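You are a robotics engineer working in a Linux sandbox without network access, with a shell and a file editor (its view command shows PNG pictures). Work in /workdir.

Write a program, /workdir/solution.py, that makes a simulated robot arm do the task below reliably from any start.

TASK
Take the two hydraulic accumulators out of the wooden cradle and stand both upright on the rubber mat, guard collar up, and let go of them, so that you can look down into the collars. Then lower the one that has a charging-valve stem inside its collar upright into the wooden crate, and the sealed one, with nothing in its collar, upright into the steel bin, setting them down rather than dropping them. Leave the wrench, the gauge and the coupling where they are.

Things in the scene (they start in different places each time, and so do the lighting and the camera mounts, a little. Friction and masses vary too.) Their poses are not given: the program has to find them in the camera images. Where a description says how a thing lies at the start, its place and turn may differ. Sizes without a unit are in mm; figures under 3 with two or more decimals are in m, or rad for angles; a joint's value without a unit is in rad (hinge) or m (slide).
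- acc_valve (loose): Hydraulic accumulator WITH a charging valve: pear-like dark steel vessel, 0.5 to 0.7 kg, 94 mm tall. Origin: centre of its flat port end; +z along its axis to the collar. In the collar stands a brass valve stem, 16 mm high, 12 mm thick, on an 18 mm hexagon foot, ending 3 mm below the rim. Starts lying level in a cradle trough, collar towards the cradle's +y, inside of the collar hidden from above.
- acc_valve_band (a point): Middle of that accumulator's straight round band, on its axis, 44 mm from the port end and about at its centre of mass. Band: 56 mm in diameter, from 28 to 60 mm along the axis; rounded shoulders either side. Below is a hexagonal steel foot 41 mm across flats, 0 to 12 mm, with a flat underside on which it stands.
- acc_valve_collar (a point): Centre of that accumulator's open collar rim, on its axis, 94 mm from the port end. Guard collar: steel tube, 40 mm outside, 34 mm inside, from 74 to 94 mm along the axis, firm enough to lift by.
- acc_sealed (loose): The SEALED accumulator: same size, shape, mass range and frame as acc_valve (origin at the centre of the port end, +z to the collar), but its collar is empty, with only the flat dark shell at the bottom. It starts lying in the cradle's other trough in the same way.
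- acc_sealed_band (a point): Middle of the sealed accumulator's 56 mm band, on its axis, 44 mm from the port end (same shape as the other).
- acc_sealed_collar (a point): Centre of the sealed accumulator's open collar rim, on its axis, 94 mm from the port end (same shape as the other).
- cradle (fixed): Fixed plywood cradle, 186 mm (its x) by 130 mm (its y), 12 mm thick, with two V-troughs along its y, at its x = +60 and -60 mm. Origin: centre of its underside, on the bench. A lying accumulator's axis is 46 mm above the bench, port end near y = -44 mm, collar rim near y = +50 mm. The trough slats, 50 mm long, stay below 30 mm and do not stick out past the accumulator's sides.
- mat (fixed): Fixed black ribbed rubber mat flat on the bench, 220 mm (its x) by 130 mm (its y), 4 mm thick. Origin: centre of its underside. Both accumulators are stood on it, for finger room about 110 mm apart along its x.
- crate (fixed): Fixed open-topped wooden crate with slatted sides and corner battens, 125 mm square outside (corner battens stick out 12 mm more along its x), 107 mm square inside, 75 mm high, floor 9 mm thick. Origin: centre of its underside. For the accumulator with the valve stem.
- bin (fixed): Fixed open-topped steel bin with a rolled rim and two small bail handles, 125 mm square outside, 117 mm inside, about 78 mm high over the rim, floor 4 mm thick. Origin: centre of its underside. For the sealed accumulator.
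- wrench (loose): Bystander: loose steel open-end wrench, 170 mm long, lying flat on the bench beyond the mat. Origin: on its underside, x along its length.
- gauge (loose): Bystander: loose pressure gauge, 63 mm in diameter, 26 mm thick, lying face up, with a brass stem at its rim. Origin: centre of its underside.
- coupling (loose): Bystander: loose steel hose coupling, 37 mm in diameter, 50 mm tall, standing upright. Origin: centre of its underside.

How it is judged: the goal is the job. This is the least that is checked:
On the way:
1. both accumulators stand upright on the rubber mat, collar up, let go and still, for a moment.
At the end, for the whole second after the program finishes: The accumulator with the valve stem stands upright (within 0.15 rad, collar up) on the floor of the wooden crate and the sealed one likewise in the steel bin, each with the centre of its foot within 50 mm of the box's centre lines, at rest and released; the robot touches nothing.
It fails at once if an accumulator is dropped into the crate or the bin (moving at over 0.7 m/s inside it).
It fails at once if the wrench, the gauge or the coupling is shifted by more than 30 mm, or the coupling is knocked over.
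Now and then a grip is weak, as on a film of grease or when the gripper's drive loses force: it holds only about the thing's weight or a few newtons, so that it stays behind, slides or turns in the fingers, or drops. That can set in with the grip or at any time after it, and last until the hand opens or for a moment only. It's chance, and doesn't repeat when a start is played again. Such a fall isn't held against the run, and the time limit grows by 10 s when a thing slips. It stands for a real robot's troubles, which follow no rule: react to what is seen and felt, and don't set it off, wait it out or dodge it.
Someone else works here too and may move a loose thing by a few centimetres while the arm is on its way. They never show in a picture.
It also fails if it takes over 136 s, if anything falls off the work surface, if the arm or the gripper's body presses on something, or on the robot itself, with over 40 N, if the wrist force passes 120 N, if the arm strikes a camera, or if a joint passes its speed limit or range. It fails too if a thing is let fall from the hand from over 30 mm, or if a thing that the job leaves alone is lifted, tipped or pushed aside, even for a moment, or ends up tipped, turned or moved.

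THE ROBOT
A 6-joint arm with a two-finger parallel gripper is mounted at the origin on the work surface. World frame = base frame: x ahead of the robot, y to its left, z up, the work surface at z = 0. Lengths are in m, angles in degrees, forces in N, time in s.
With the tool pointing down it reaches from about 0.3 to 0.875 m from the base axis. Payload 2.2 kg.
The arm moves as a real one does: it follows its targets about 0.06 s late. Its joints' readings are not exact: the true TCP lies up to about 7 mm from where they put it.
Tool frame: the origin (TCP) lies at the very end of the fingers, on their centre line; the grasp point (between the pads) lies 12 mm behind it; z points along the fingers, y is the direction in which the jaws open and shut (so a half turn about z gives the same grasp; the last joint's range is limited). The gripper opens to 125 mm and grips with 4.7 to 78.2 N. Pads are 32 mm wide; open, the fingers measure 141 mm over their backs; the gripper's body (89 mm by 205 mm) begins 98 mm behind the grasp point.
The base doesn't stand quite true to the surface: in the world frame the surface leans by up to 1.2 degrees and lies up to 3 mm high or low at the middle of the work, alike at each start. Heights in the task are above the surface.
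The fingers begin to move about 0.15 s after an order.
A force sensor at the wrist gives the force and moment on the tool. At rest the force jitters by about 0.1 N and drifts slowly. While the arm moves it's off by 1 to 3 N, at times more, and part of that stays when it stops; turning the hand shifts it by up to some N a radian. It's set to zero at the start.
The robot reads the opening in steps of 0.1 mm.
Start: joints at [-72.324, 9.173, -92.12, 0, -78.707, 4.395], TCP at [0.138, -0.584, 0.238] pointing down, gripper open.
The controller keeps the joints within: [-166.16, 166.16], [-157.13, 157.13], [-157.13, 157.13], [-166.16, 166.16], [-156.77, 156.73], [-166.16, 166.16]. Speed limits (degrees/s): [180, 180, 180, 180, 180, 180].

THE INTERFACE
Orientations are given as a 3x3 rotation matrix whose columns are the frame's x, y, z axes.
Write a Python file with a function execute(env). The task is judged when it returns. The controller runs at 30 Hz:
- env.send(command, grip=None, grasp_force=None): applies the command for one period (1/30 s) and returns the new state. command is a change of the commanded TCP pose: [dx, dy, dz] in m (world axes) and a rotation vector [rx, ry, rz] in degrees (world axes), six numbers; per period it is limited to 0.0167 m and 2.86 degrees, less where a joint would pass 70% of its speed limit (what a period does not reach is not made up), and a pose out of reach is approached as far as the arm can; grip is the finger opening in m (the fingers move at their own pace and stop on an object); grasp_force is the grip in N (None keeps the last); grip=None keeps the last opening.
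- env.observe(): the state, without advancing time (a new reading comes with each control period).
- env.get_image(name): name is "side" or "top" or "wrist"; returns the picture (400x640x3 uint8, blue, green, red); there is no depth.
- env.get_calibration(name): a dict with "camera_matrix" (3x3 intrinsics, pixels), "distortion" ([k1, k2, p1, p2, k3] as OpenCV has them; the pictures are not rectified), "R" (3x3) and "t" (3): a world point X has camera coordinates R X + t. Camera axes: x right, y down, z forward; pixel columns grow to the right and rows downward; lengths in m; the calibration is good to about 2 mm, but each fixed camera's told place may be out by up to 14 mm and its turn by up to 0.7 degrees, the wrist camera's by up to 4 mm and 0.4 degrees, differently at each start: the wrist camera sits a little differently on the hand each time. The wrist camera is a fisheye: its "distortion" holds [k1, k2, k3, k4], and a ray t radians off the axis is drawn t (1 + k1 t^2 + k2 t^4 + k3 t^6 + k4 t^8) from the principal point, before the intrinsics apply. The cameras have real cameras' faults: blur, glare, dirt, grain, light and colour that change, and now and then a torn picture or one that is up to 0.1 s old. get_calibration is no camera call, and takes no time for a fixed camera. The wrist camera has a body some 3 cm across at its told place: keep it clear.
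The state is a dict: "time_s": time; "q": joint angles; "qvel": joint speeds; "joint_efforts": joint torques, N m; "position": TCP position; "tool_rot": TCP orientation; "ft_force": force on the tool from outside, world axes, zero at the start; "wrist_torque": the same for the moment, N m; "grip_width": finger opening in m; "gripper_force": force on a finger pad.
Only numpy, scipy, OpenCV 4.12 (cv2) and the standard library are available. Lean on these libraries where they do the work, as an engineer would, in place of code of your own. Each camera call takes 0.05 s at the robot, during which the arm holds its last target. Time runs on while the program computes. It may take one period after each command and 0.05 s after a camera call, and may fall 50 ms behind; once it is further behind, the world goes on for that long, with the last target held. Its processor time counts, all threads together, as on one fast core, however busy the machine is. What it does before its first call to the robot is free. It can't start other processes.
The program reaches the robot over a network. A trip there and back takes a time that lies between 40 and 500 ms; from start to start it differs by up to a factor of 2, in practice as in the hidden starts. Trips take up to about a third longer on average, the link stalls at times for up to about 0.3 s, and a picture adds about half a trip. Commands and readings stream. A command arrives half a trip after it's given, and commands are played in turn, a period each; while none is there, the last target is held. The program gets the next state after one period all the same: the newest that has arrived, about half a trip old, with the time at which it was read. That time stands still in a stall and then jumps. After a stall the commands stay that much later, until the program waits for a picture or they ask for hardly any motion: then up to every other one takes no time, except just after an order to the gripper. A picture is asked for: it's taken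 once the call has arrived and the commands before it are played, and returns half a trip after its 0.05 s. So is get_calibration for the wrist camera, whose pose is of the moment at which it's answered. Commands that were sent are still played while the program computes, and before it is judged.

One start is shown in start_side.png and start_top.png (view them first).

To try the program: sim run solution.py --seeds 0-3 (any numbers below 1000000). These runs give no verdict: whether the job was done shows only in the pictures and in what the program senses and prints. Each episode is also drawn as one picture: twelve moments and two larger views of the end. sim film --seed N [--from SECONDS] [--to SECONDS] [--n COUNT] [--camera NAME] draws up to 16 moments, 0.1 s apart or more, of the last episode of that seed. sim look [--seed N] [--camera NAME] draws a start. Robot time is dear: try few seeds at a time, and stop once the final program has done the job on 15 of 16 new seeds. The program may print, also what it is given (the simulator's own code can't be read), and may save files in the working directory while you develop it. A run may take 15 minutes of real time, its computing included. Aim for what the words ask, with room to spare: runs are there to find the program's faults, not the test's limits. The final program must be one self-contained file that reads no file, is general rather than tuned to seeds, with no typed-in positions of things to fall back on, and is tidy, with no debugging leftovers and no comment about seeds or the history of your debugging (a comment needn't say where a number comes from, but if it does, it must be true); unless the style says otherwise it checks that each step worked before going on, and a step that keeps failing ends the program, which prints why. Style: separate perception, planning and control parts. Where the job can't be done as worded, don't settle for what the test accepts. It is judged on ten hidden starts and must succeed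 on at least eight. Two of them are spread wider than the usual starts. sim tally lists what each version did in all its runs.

```bash
cd /workdir; ls -la; sim --help; nproc; python3 -V
```

View /workdir/start_side.png

View /workdir/start_top.png

```text
total 944
drwxr-xr-x  3 agent agent   4096 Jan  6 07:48 .
drwxr-xr-x 23 root  root    4096 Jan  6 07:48 ..
drwxr-xr-x  2 agent agent   4096 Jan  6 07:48 pics
-rw-r--r--  1 agent agent 572245 Jan  1  1970 start_side.png
-rw-r--r--  1 agent agent 380401 Jan  1  1970 start_top.png
usage: sim [-h] {run,look,film,tally} ...

positional arguments:
  {run,look,film,tally}

options:
  -h, --help            show this help message and exit
4
Python 3.13.15
```

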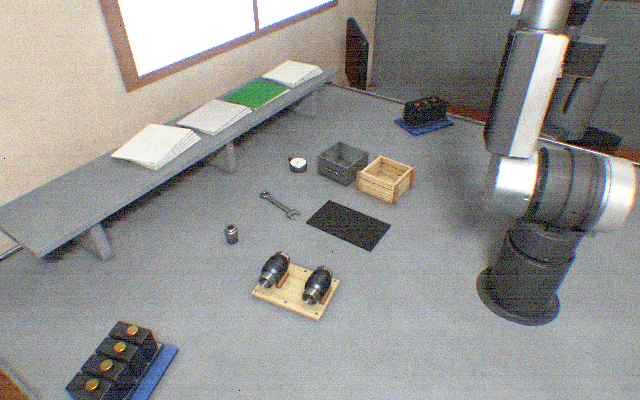

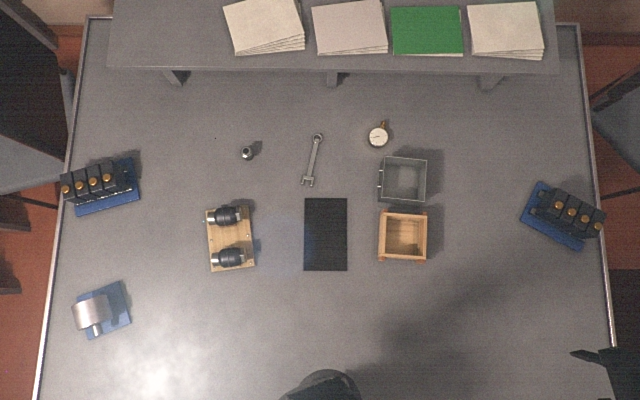

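```bash
cd /workdir; sim run --help; sim look --help; sim film --help; sim tally; for s in 0 1 2 3 4 5; do sim look --seed $s; done; ls pics
```

```text
usage: sim run [-h] [--seeds SEEDS] [--film] program

positional arguments:
  program

options:
  -h, --help     show this help message and exit
  --seeds SEEDS
  --film
usage: sim look [-h] [--seed SEED] [--camera CAMERA]

options:
  -h, --help       show this help message and exit
  --seed SEED
  --camera CAMERA
usage: sim film [-h] [--seed SEED] [--from START] [--to STOP] [--n N]
                [--camera CAMERA]

options:
  -h, --help       show this help message and exit
  --seed SEED
  --from START
  --to STOP
  --n N
  --camera CAMERA
no runs yet
picture: /workdir/pics/look_1.png
picture: /workdir/pics/look_2.png
picture: /workdir/pics/look_3.png
picture: /workdir/pics/look_4.png
picture: /workdir/pics/look_5.png
picture: /workdir/pics/look_6.png
look_1.png
look_2.png
look_3.png
look_4.png
look_5.png
look_6.png
```

View /workdir/pics/look_1.png

```bash
cd /workdir; python3 -c "
import cv2,scipy,numpy
print(cv2.imread('pics/look_1.png').shape,scipy.__version__,numpy.__version__)"; pip list 2>/dev/null
```

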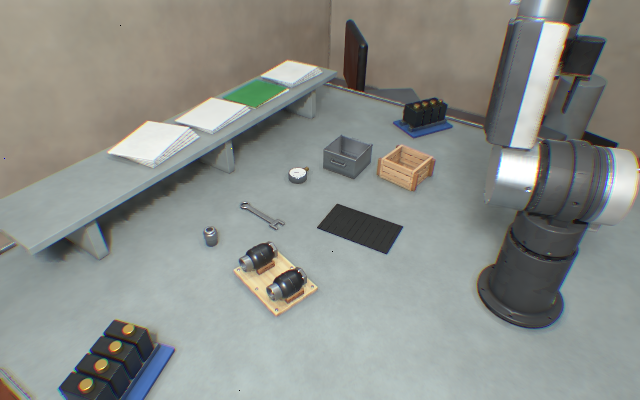

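```text
(400, 640, 3) 1.16.1 2.3.5
```

```bash
cd /workdir; mkdir -p dev data; for s in $(seq 0 11); do sim look --seed $s --camera top >/dev/null; done; ls pics
python3 -c "
import cv2,numpy as np
I=[cv2.imread(f'pics/look_{i}.png')[70:340,130:520] for i in range(7,19)]
cv2.imwrite('m.png',np.vstack([np.hstack(I[i*4:i*4+4]) for i in range(3)]))"
cat > dev/p1.py <<'E'
import numpy as np,cv2,pickle,time
np.set_printoptions(precision=4,suppress=True)
def execute(env):
    s=env.observe();print(s)
    D={}
    for n in ['top','side','wrist']:
        im=env.get_image(n);c=env.get_calibration(n);print(n,c,env.observe()['time_s'])
        D[n]=(im,c);cv2.imwrite(f'/workdir/data/p1_{n}.png',im)
    c=D['wrist'][1];R=np.array(c['R']);t=np.array(c['t'])
    Rt=np.array(s['tool_rot'])
    print(Rt.T@(-R.T@t-s['position']),Rt.T@R.T)
    for i in range(30):
        s=env.send([0,0,0.005 if i<10 else 0,0,0,0],grip=0.05);print(s['time_s'],s['position'],s['grip_width'])
E
sim run dev/p1.py --seeds 0
```

View /workdir/m.png

```text
look_1.png
look_10.png
look_11.png
look_12.png
look_13.png
look_14.png
look_15.png
look_16.png
look_17.png
look_18.png
look_2.png
look_3.png
look_4.png
look_5.png
look_6.png
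look_7.png
look_8.png
look_9.png
seed 0: ran (4.13 s)
  peaks (forces smoothed over 0.04 s; joint_speed as a share of its limit): {'wrist_N': 3.49, 'joint_speed': 0.1}
  printed:
    {'time_s': 0.0, 'q': array([-72.3185,   9.5442, -92.1248,   0.1463, -78.7266,   4.3944]), 'qvel': array([ 0.1148, -0.0359, -0.0877, -0.0029, -0.0715, -0.0117]), 'joint_efforts': array([ -0.1954, -40.4419,  33.8378,  -1.9049,  -0.0112,   0.0023]), 'position': array([ 0.1386, -0.5828,  0.2344]), 'tool_rot': array([[ 0.2293, -0.9733,  0.0003],
           [-0.9733, -0.2293,  0.0073],
           [-0.0071, -0.002 , -1.    ]]), 'ft_force': array([0., 0., 0.]), 'wrist_torque': array([-0.0001, -0.0011,  0.0007]), 'gripper_force': 0.0, 'grip_width': 0.12500799999999998}
    top {'camera_matrix': array([[391.42,   0.  , 319.06],
           [  0.  , 390.97, 198.53],
           [  0.  ,   0.  ,   1.  ]]), 'distortion': array([-0.0547,  0.0615,  0.0004,  0.0008, -0.0205]), 'R': array([[-0.0131, -0.9998,  0.012 ],
           [-0.981 ,  0.0105, -0.1937],
           [ 0.1936, -0.0143, -0.981 ]]), 't': array([0.0289, 0.5875, 1.0884])} 0.3167
    side {'camera_matrix': array([[425.21 ,   0.   , 317.53 ],
           [  0.   , 425.21 , 198.465],
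           [  0.   ,   0.   ,   1.   ]]), 'distortion': array([0., 0., 0., 0., 0.]), 'R': array([[-0.8292, -0.5589,  0.013 ],
           [-0.3477,  0.4974, -0.7948],
           [ 0.4377, -0.6635, -0.6067]]), 't': array([0.4966, 0.2242, 1.0524])} 0.775
    wrist {'camera_matrix': array([[152.5 ,   0.  , 320.5 ],
           [  0.  , 152.2 , 197.15],
           [  0.  ,   0.  ,   1.  ]]), 'distortion': array([ 0.1013, -0.0175,  0.    ,  0.    ]), 'R': array([[-0.9735, -0.2288, -0.003 ],
           [-0.2212,  0.9377,  0.2681],
           [-0.0585,  0.2616, -0.9634]]), 't': array([-0.0232,  0.5429,  0.6056])} 1.5417
    [ 0.0849  0.0257 -0.2041] [[-0.0005 -0.9653 -0.2613]
     [ 1.     -0.0002 -0.0011]
     [ 0.001  -0.2613  0.9653]]
    1.5667 [ 0.1386 -0.5829  0.2345] 0.12500799999999998
    1.6083 [ 0.1386 -0.5829  0.2345] 0.12500799999999998
    1.6417 [ 0.1386 -0.5829  0.2345] 0.12500799999999998
    1.675 [ 0.1386 -0.5829  0.2345] 0.12500799999999998
    1.7083 [ 0.1386 -0.5829  0.2345] 0.12500799999999998
    1.7333 [ 0.1386 -0.5829  0.2345] 0.12500799999999998
    1.775 [ 0.1386 -0.5829  0.2345] 0.12500799999999998
    1.8083 [ 0.1386 -0.5829  0.2345] 0.12500799999999998
    1.8417 [ 0.1386 -0.5829  0.2345] 0.12500799999999998
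    1.875 [ 0.1386 -0.5828  0.2346] 0.12500799999999998
    1.9 [ 0.1385 -0.582   0.2353] 0.12500799999999998
    1.925 [ 0.1382 -0.581   0.2371] 0.12500799999999998
    1.975 [ 0.1379 -0.5809  0.2453] 0.12500799999999998
    2.0083 [ 0.1382 -0.5825  0.2528] 0.121888
    2.0333 [ 0.1384 -0.5838  0.2586] 0.11741599999999999
    2.0667 [ 0.1386 -0.5849  0.2657] 0.11003199999999999
    2.0917 [ 0.1386 -0.5853  0.2704] 0.103792
    2.1417 [ 0.1384 -0.5851  0.2785] 0.09068799999999999
    2.175 [ 0.1384 -0.5847  0.2833] 0.08163999999999999
    2.2083 [ 0.1384 -0.5847  0.288 ] 0.07259199999999999
    2.2417 [ 0.1386 -0.586   0.2915] 0.06344
    2.275 [ 0.1386 -0.5867  0.2929] 0.056679999999999994
    2.3083 [ 0.1385 -0.5861  0.292 ] 0.053248
    2.3417 [ 0.1383 -0.585   0.2901] 0.051584
    2.375 [ 0.1381 -0.5844  0.289 ] 0.050856
    2.4 [ 0.1379 -0.5841  0.2888] 0.05044
    2.4417 [ 0.138  -0.5843  0.2892] 0.050232
    2.475 [ 0.1381 -0.5845  0.2895] 0.050128
    2.5 [ 0.1381 -0.5845  0.2894] 0.050024
    2.5417 [ 0.1379 -0.5842  0.289 ] 0.050024
seed 0 drawn, picture: /workdir/pics/film_1_0.png
1 run
```

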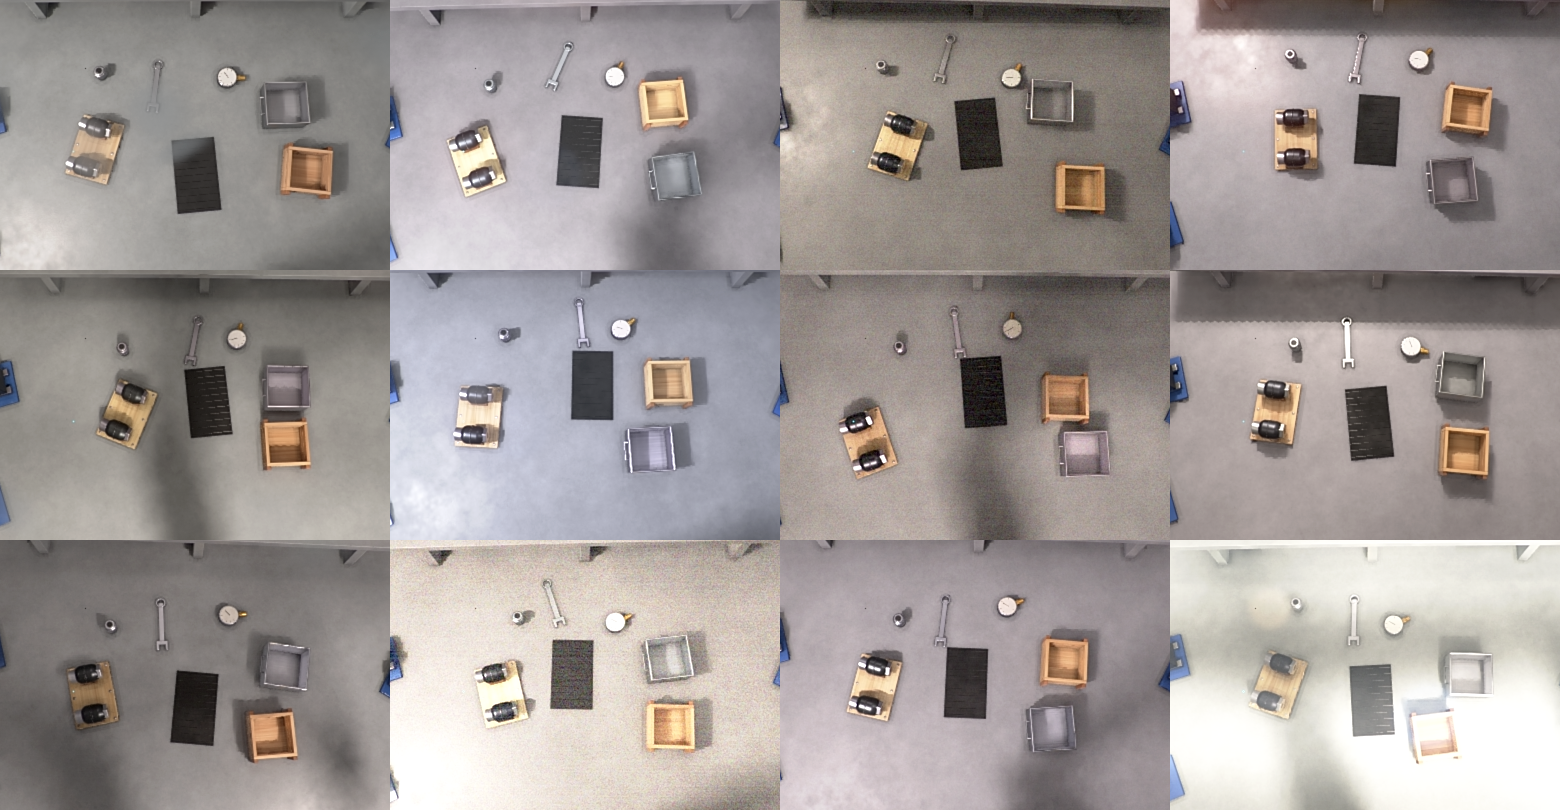

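View /workdir/data/p1_wrist.png

View /workdir/pics/film_1_0.png

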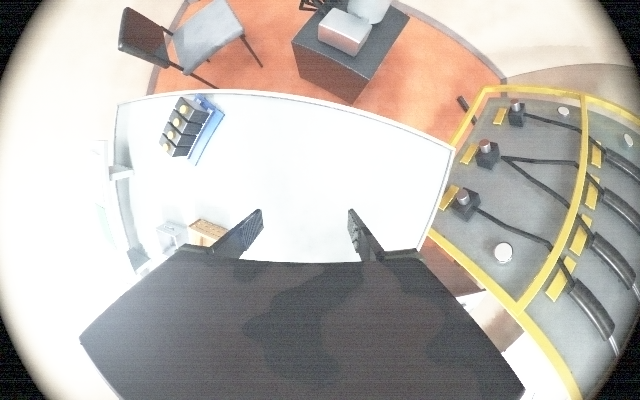

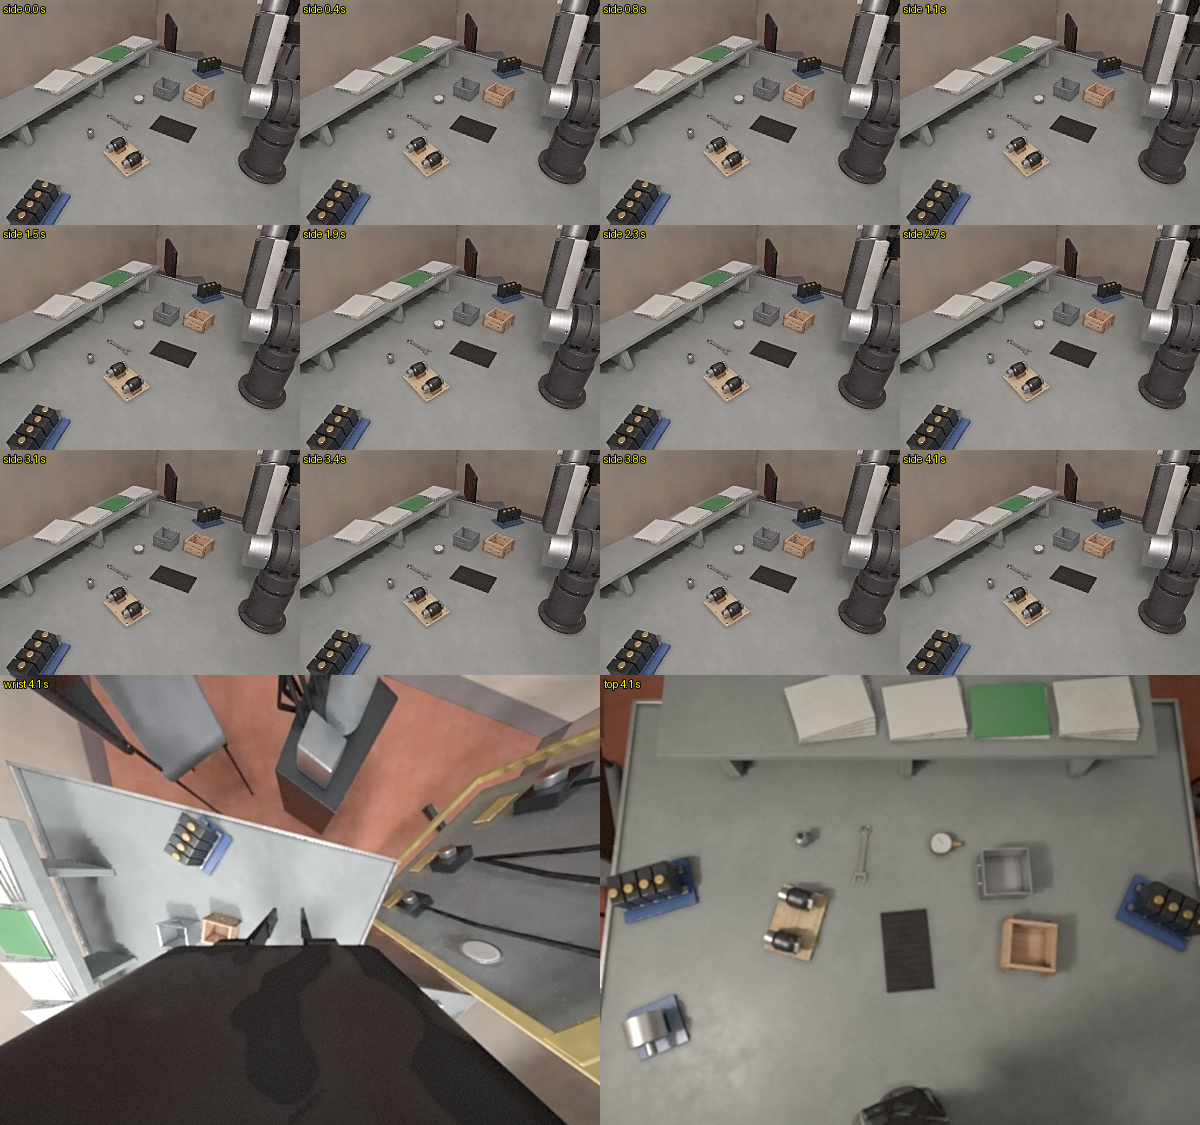

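```bash
cd /workdir; cat > dev/p2.py <<'E'
import numpy as np,cv2,pickle,time,os
from scipy.spatial.transform import Rotation as Ro
np.set_printoptions(precision=4,suppress=True)
def execute(env):
    s=env.observe();L=[];P=[]
    st={'p':np.array([0.138,-0.584,0.238]),'R':Ro.from_euler('z',-72.324-4.395,degrees=True).as_matrix()@np.diag([1.,-1,-1])}
    def snap(n):
        im=env.get_image(n);c=env.get_calibration(n);P.append((n,im,c,env.observe()))
    def send(c,**k):
        s=env.send(c,**k);L.append((s,st['p'].copy(),st['R'].copy()))
    def move(p,R,**k):
        p=np.array(p);p0=st['p'];R0=st['R'];rv=Ro.from_matrix(R@R0.T).as_rotvec()
        n=int(30*max(np.linalg.norm(p-p0)/0.2,np.degrees(np.linalg.norm(rv))/40,0.5));a0=0
        for i in range(1,n+1):
            a=(1-np.cos(np.pi*i/n))/2
            st['p']=p0+a*(p-p0);st['R']=Ro.from_rotvec(a*rv).as_matrix()@R0
            send(np.r_[(a-a0)*(p-p0),np.degrees(rv)*(a-a0)],**k);a0=a
        for i in range(25):send(np.zeros(6))
        s=env.observe();print(s['time_s'],p,s['position']-p,np.degrees(Ro.from_matrix(s['tool_rot']@R.T).as_rotvec()),s['q'],s['ft_force'])
    def rot(yaw,tilt):return Ro.from_euler('ZY',[yaw,tilt],degrees=True).as_matrix()@np.diag([1.,-1,-1])
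    snap('top');snap('side')
    move([0.48,-0.26,0.2],rot(-20,0));snap('wrist')
    move([0.48,-0.26,0.13],rot(0,0));snap('wrist')
    move([0.45,0,0.12],rot(0,0));snap('wrist');snap('top');snap('side')
    move([0.45,0.28,0.12],rot(0,0),grip=0.09);snap('wrist')
    move([0.48,0.33,0.12],rot(-90,-45));snap('wrist');snap('top');snap('side')
    move([0.45,0.0,0.12],rot(0,0));snap('wrist')
    move([0.45,0.0,0.12],rot(0,-45),grip=0.0);snap('wrist')
    move([0.48,0.2,0.15],rot(60,0),grip=0.056);snap('wrist')
    move([0.48,0.33,0.12],rot(90,45),grip=0.09);snap('wrist');snap('top');snap('side')
    k=len([f for f in os.listdir('/workdir/data') if f.startswith('p2_')])
    pickle.dump((L,P),open(f'/workdir/data/p2_{k}.pkl','wb'))
E
sim run dev/p2.py --seeds 1; python3 -c "
import pickle,cv2,numpy as np
L,P=pickle.load(open('data/p2_0.pkl','rb'))
I=[p[1] for p in P if p[0]=='wrist']
cv2.imwrite('m.png',np.vstack([np.hstack(I[i*3:i*3+3]) for i in range(3)]))
I=[p[1] for p in P if p[0]!='wrist'][2:]
cv2.imwrite('m2.png',np.vstack([np.hstack(I[i*2:i*2+2]) for i in range(3)]))"
```

View /workdir/m.png

View /workdir/m2.png

```text
seed 1: ran (32.59 s)
  peaks (forces smoothed over 0.04 s; joint_speed as a share of its limit): {'wrist_N': 14.32, 'joint_speed': 0.61}
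  printed:
    3.8667 [ 0.48 -0.26  0.2 ] [-0.0002  0.0001  0.0006] [-0.0057  0.0014  0.008 ] [ -23.6109    2.8692 -103.0354   -0.006   -74.0945   -3.6173] [ 0.1139  0.6305 -0.1745]
    5.85 [ 0.48 -0.26  0.13] [ 0.0004 -0.0002  0.0008] [-0.0305 -0.0478  0.0118] [ -23.6097    6.3567 -107.1375   -0.0096  -66.4498  -23.6176] [0.0522 0.7797 0.0473]
    8.6417 [0.45 0.   0.12] [-0.0006  0.0001  0.0001] [ 0.0169  0.0422 -0.0216] [   5.8591   -6.7225 -121.4088    0.0233  -65.3539    5.8711] [-0.0386  0.7078  0.1678]
    12.3417 [0.45 0.28 0.12] [-0.0001  0.0002  0.0005] [ 0.002  -0.0173  0.0182] [  36.8963    4.7942 -110.0057   -0.0097  -65.1851   36.8822] [0.1678 0.5448 0.0375]
    16.2667 [0.48 0.33 0.12] [-0.0002  0.0002  0.0004] [0.0141 0.0014 0.0135] [  54.731    43.9523  -73.9255  -24.5225 -100.3348  148.7344] [-0.3868  0.3654  0.2651]
    20.9917 [0.45 0.   0.12] [-0.0006 -0.0001  0.0005] [-0.0141  0.0489 -0.0047] [   5.8583   -6.7318 -121.3727   -0.0099  -65.4092    5.8671] [0.242  0.6998 0.0696]
    23.5833 [0.45 0.   0.12] [ 0.0394 -0.0101  0.019 ] [0.8219 2.7649 0.8666] [   6.9422  -45.4477 -157.0832   -7.8159  -26.4452   12.09  ] [-0.5098  0.9057  0.3745]
    26.9 [0.48 0.2  0.15] [ 0.0399 -0.0103  0.0193] [-1.7662  2.3464 -0.0099] [  25.2383    8.0035 -101.0986   -0.6214  -73.7744  -34.5632] [-0.3309  1.1421  0.2776]
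    29.725 [0.48 0.33 0.12] [ 0.0396 -0.0103  0.0193] [-2.7138  0.7967 -0.8286] [  51.9628   48.1545  -66.9175  -27.0549 -104.7023  -34.8847] [-0.5823  1.2155 -0.3774]
seed 1 drawn, picture: /workdir/pics/film_2_1.png
1 run
```

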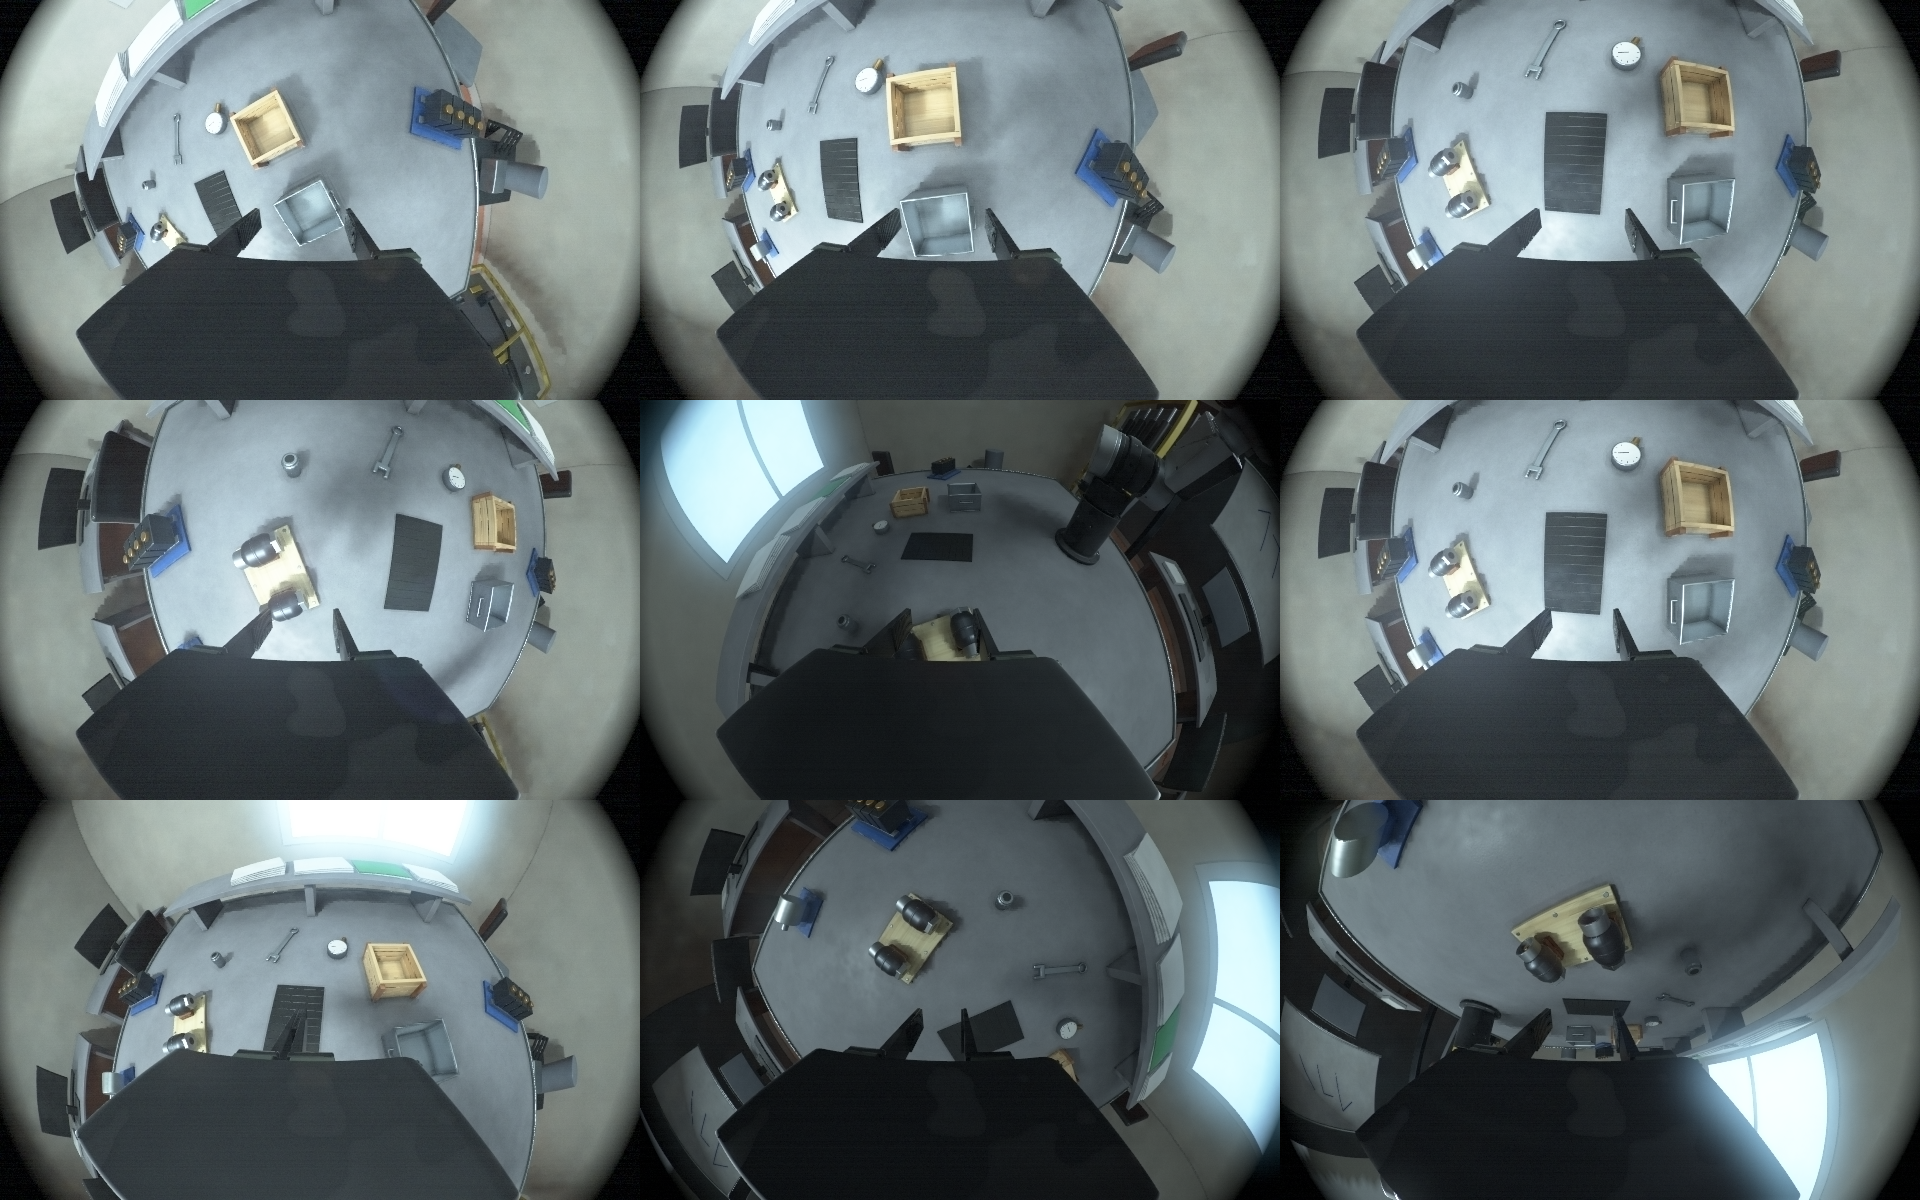

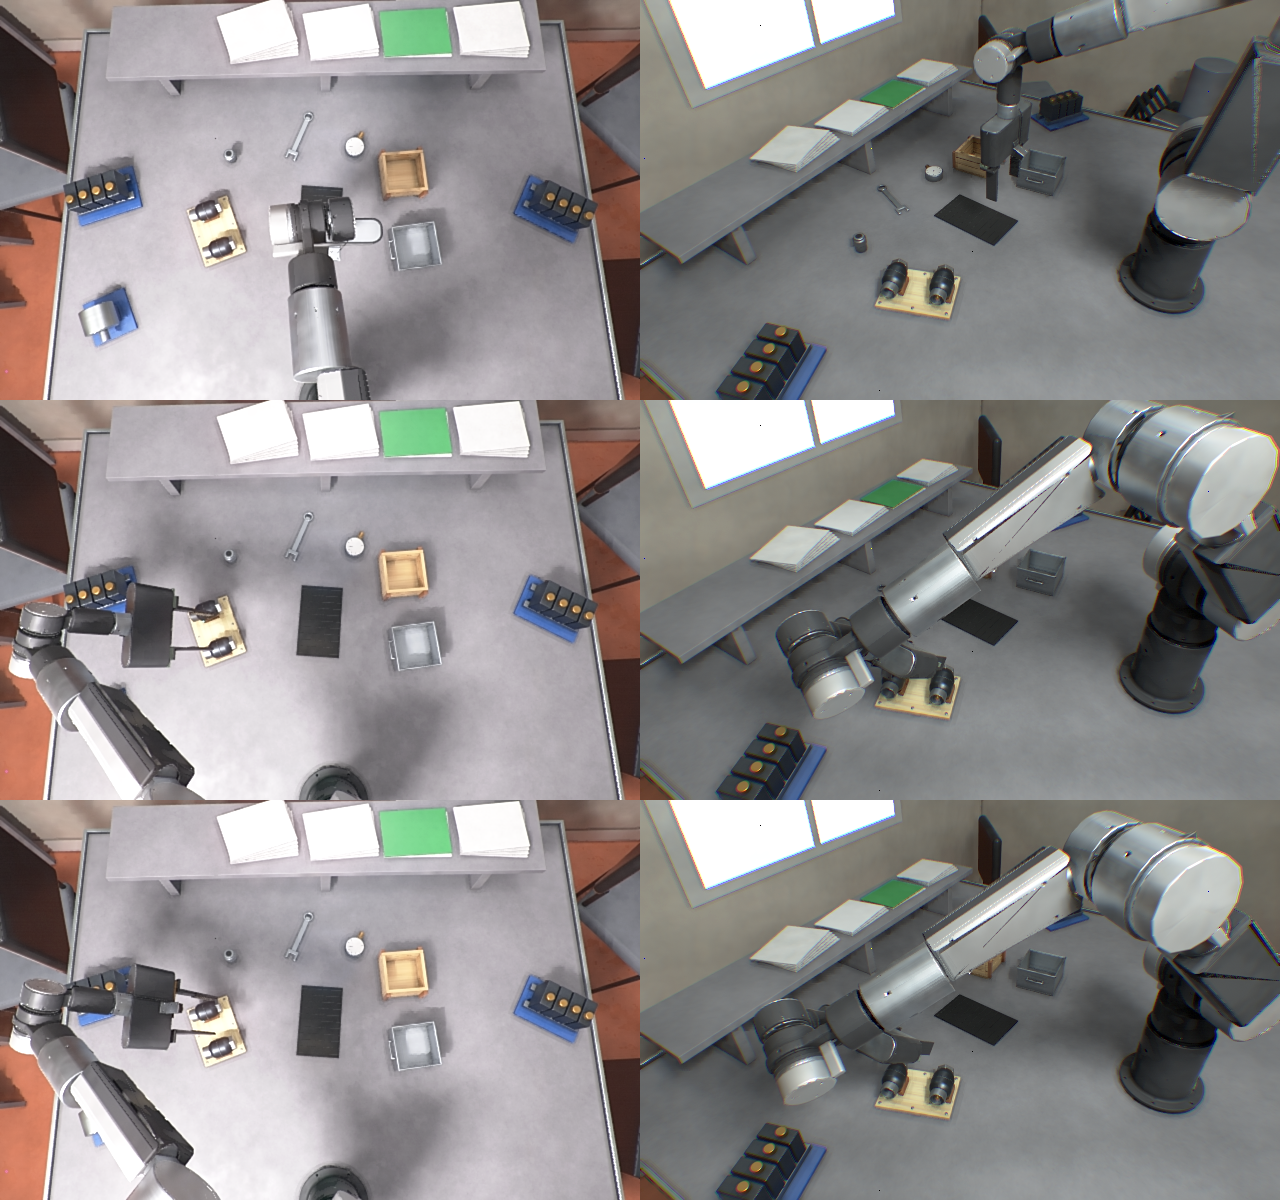

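```bash
cd /workdir; cat > dev/kin.py <<'E'
import pickle,numpy as np
from scipy.optimize import least_squares
from scipy.spatial.transform import Rotation as Ro
np.set_printoptions(precision=4,suppress=True,linewidth=160)
L,P=pickle.load(open('data/p2_0.pkl','rb'))
Q=np.radians([l[0]['q'] for l in L])[::4];X=np.array([l[0]['position'] for l in L])[::4];R=np.array([l[0]['tool_rot'] for l in L])[::4]
import itertools
ax='zyyzyz'
for sg in itertools.product([1,-1],repeat=4):
    s=[1,1,*sg];Rs=[Ro.identity(len(Q))]
    for i in range(6):Rs.append(Rs[-1]*Ro.from_euler(ax[i],s[i]*Q[:,i]))
    T=(Rs[-1].inv()*Ro.from_matrix(R));e=(T*T[0].inv()).magnitude().max()
    if e<0.01:
        print(s,e,T[0].as_matrix())
        A=np.concatenate([r.as_matrix() for r in Rs],2)
        keep=[2,3,4,6,8,9,11,13,15,17,18,19]
        A=A.reshape(-1,21)[:,keep]
        x=np.linalg.lstsq(A,X.ravel(),rcond=None)[0];f=np.zeros(21);f[keep]=x;print(f.reshape(7,3),np.abs(A@x-X.ravel()).max())
for n,im,c,s in P:
    C=-c['R'].T@c['t']
    if n=='wrist':print(s['tool_rot'].T@(C-s['position']),Ro.from_matrix(s['tool_rot'].T@c['R'].T).as_rotvec(degrees=True))
    else: print(n,C)
for l in L[60:110:2]:print(l[0]['time_s'],l[0]['position']-l[1],l[0]['ft_force'])
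E
python3 dev/kin.py
```

```text
[1, 1, -1, 1, -1, 1] 1.106075424180903e-15 [[-1. -0. -0.]
 [ 0. -1.  0.]
 [-0.  0.  1.]]
[[ 0.      0.      0.3396]
 [ 0.      0.0159  0.    ]
 [-0.      0.      0.4041]
 [ 0.      0.      0.5444]
 [ 0.     -0.0618  0.    ]
 [-0.      0.      0.3934]
 [ 0.     -0.      0.    ]] 7.216449660063518e-16
top [0.3384 0.0521 1.1954]
side [0.0286 0.878  0.8255]
[ 0.0849  0.0256 -0.204 ] [-11.8427 -11.9432  89.4477]
[ 0.0849  0.0257 -0.204 ] [-11.8427 -11.943   89.4478]
[ 0.0849  0.0257 -0.204 ] [-11.8425 -11.9429  89.4478]
top [0.3384 0.0521 1.1954]
side [0.0286 0.878  0.8255]
[ 0.0849  0.0256 -0.204 ] [-11.8428 -11.9431  89.4476]
[ 0.0849  0.0256 -0.204 ] [-11.8424 -11.9431  89.4478]
top [0.3384 0.0521 1.1954]
side [0.0286 0.878  0.8255]
[ 0.0849  0.0257 -0.204 ] [-11.8426 -11.9432  89.4479]
[ 0.0849  0.0256 -0.204 ] [-11.8426 -11.9432  89.4478]
[ 0.0849  0.0256 -0.204 ] [-11.8426 -11.9431  89.4477]
[ 0.0849  0.0256 -0.204 ] [-11.8426 -11.9431  89.4477]
top [0.3384 0.0521 1.1954]
side [0.0286 0.878  0.8255]
2.7333 [-0.041  -0.0362  0.0053] [0.3946 0.2576 0.8039]
2.8 [-0.0357 -0.0311  0.0046] [0.2716 0.4511 0.8858]
2.8667 [-0.0301 -0.0258  0.0039] [ 0.6653  1.3602 -0.1468]
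2.925 [-0.0253 -0.0212  0.0034] [0.1432 0.6904 0.3103]
2.9917 [-0.0191 -0.0153  0.0026] [-0.0643  0.9461 -0.1564]
3.0667 [-0.0119 -0.0093  0.0019] [ 0.2547  0.7608 -0.089 ]
3.1333 [-0.0069 -0.0051  0.0013] [0.2604 0.9167 0.4097]
3.2 [-0.0033 -0.002   0.0008] [ 1.0551  0.9011 -0.4358]
3.2667 [-0.0011 -0.0002  0.0004] [ 0.7061  1.019  -0.2313]
3.3333 [-0.0003  0.0003  0.0003] [ 0.4626  0.8775 -0.0884]
3.4 [-0.0004  0.      0.0004] [-0.1853  0.0877  0.2503]
3.4667 [-0.0003  0.0002  0.0004] [0.3265 0.7616 0.2236]
3.5167 [-0.0003  0.0002  0.0004] [-0.1522  0.5358  0.0766]
3.6 [-0.0003  0.0002  0.0005] [ 0.2386  0.7055 -0.1286]
3.6667 [-0.0002  0.0001  0.0005] [ 0.1062  0.5933 -0.0233]
3.7333 [-0.0002  0.0001  0.0005] [ 0.1307  0.5916 -0.0672]
3.8 [-0.0002  0.0001  0.0006] [0.288  0.6454 0.031 ]
3.8667 [-0.0002  0.0001  0.0006] [ 0.1139  0.6305 -0.1745]
4.5667 [-0.0001  0.      0.0035] [ 0.0809  0.6687 -0.0573]
4.65 [-0.     0.     0.012] [0.0973 0.5258 0.0426]
4.7083 [-0.0001  0.      0.0247] [ 0.0961  0.4946 -0.0111]
4.775 [-0.0001  0.      0.0391] [0.0684 0.695  0.0233]
4.85 [ 0.0007 -0.0003  0.0528] [-0.3898  1.0832  0.8293]
4.9083 [ 0.003  -0.0014  0.0615] [0.5081 0.2009 2.8543]
4.9833 [ 0.0039 -0.0017  0.0565] [ 0.0527 -0.1428  2.9087]
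```

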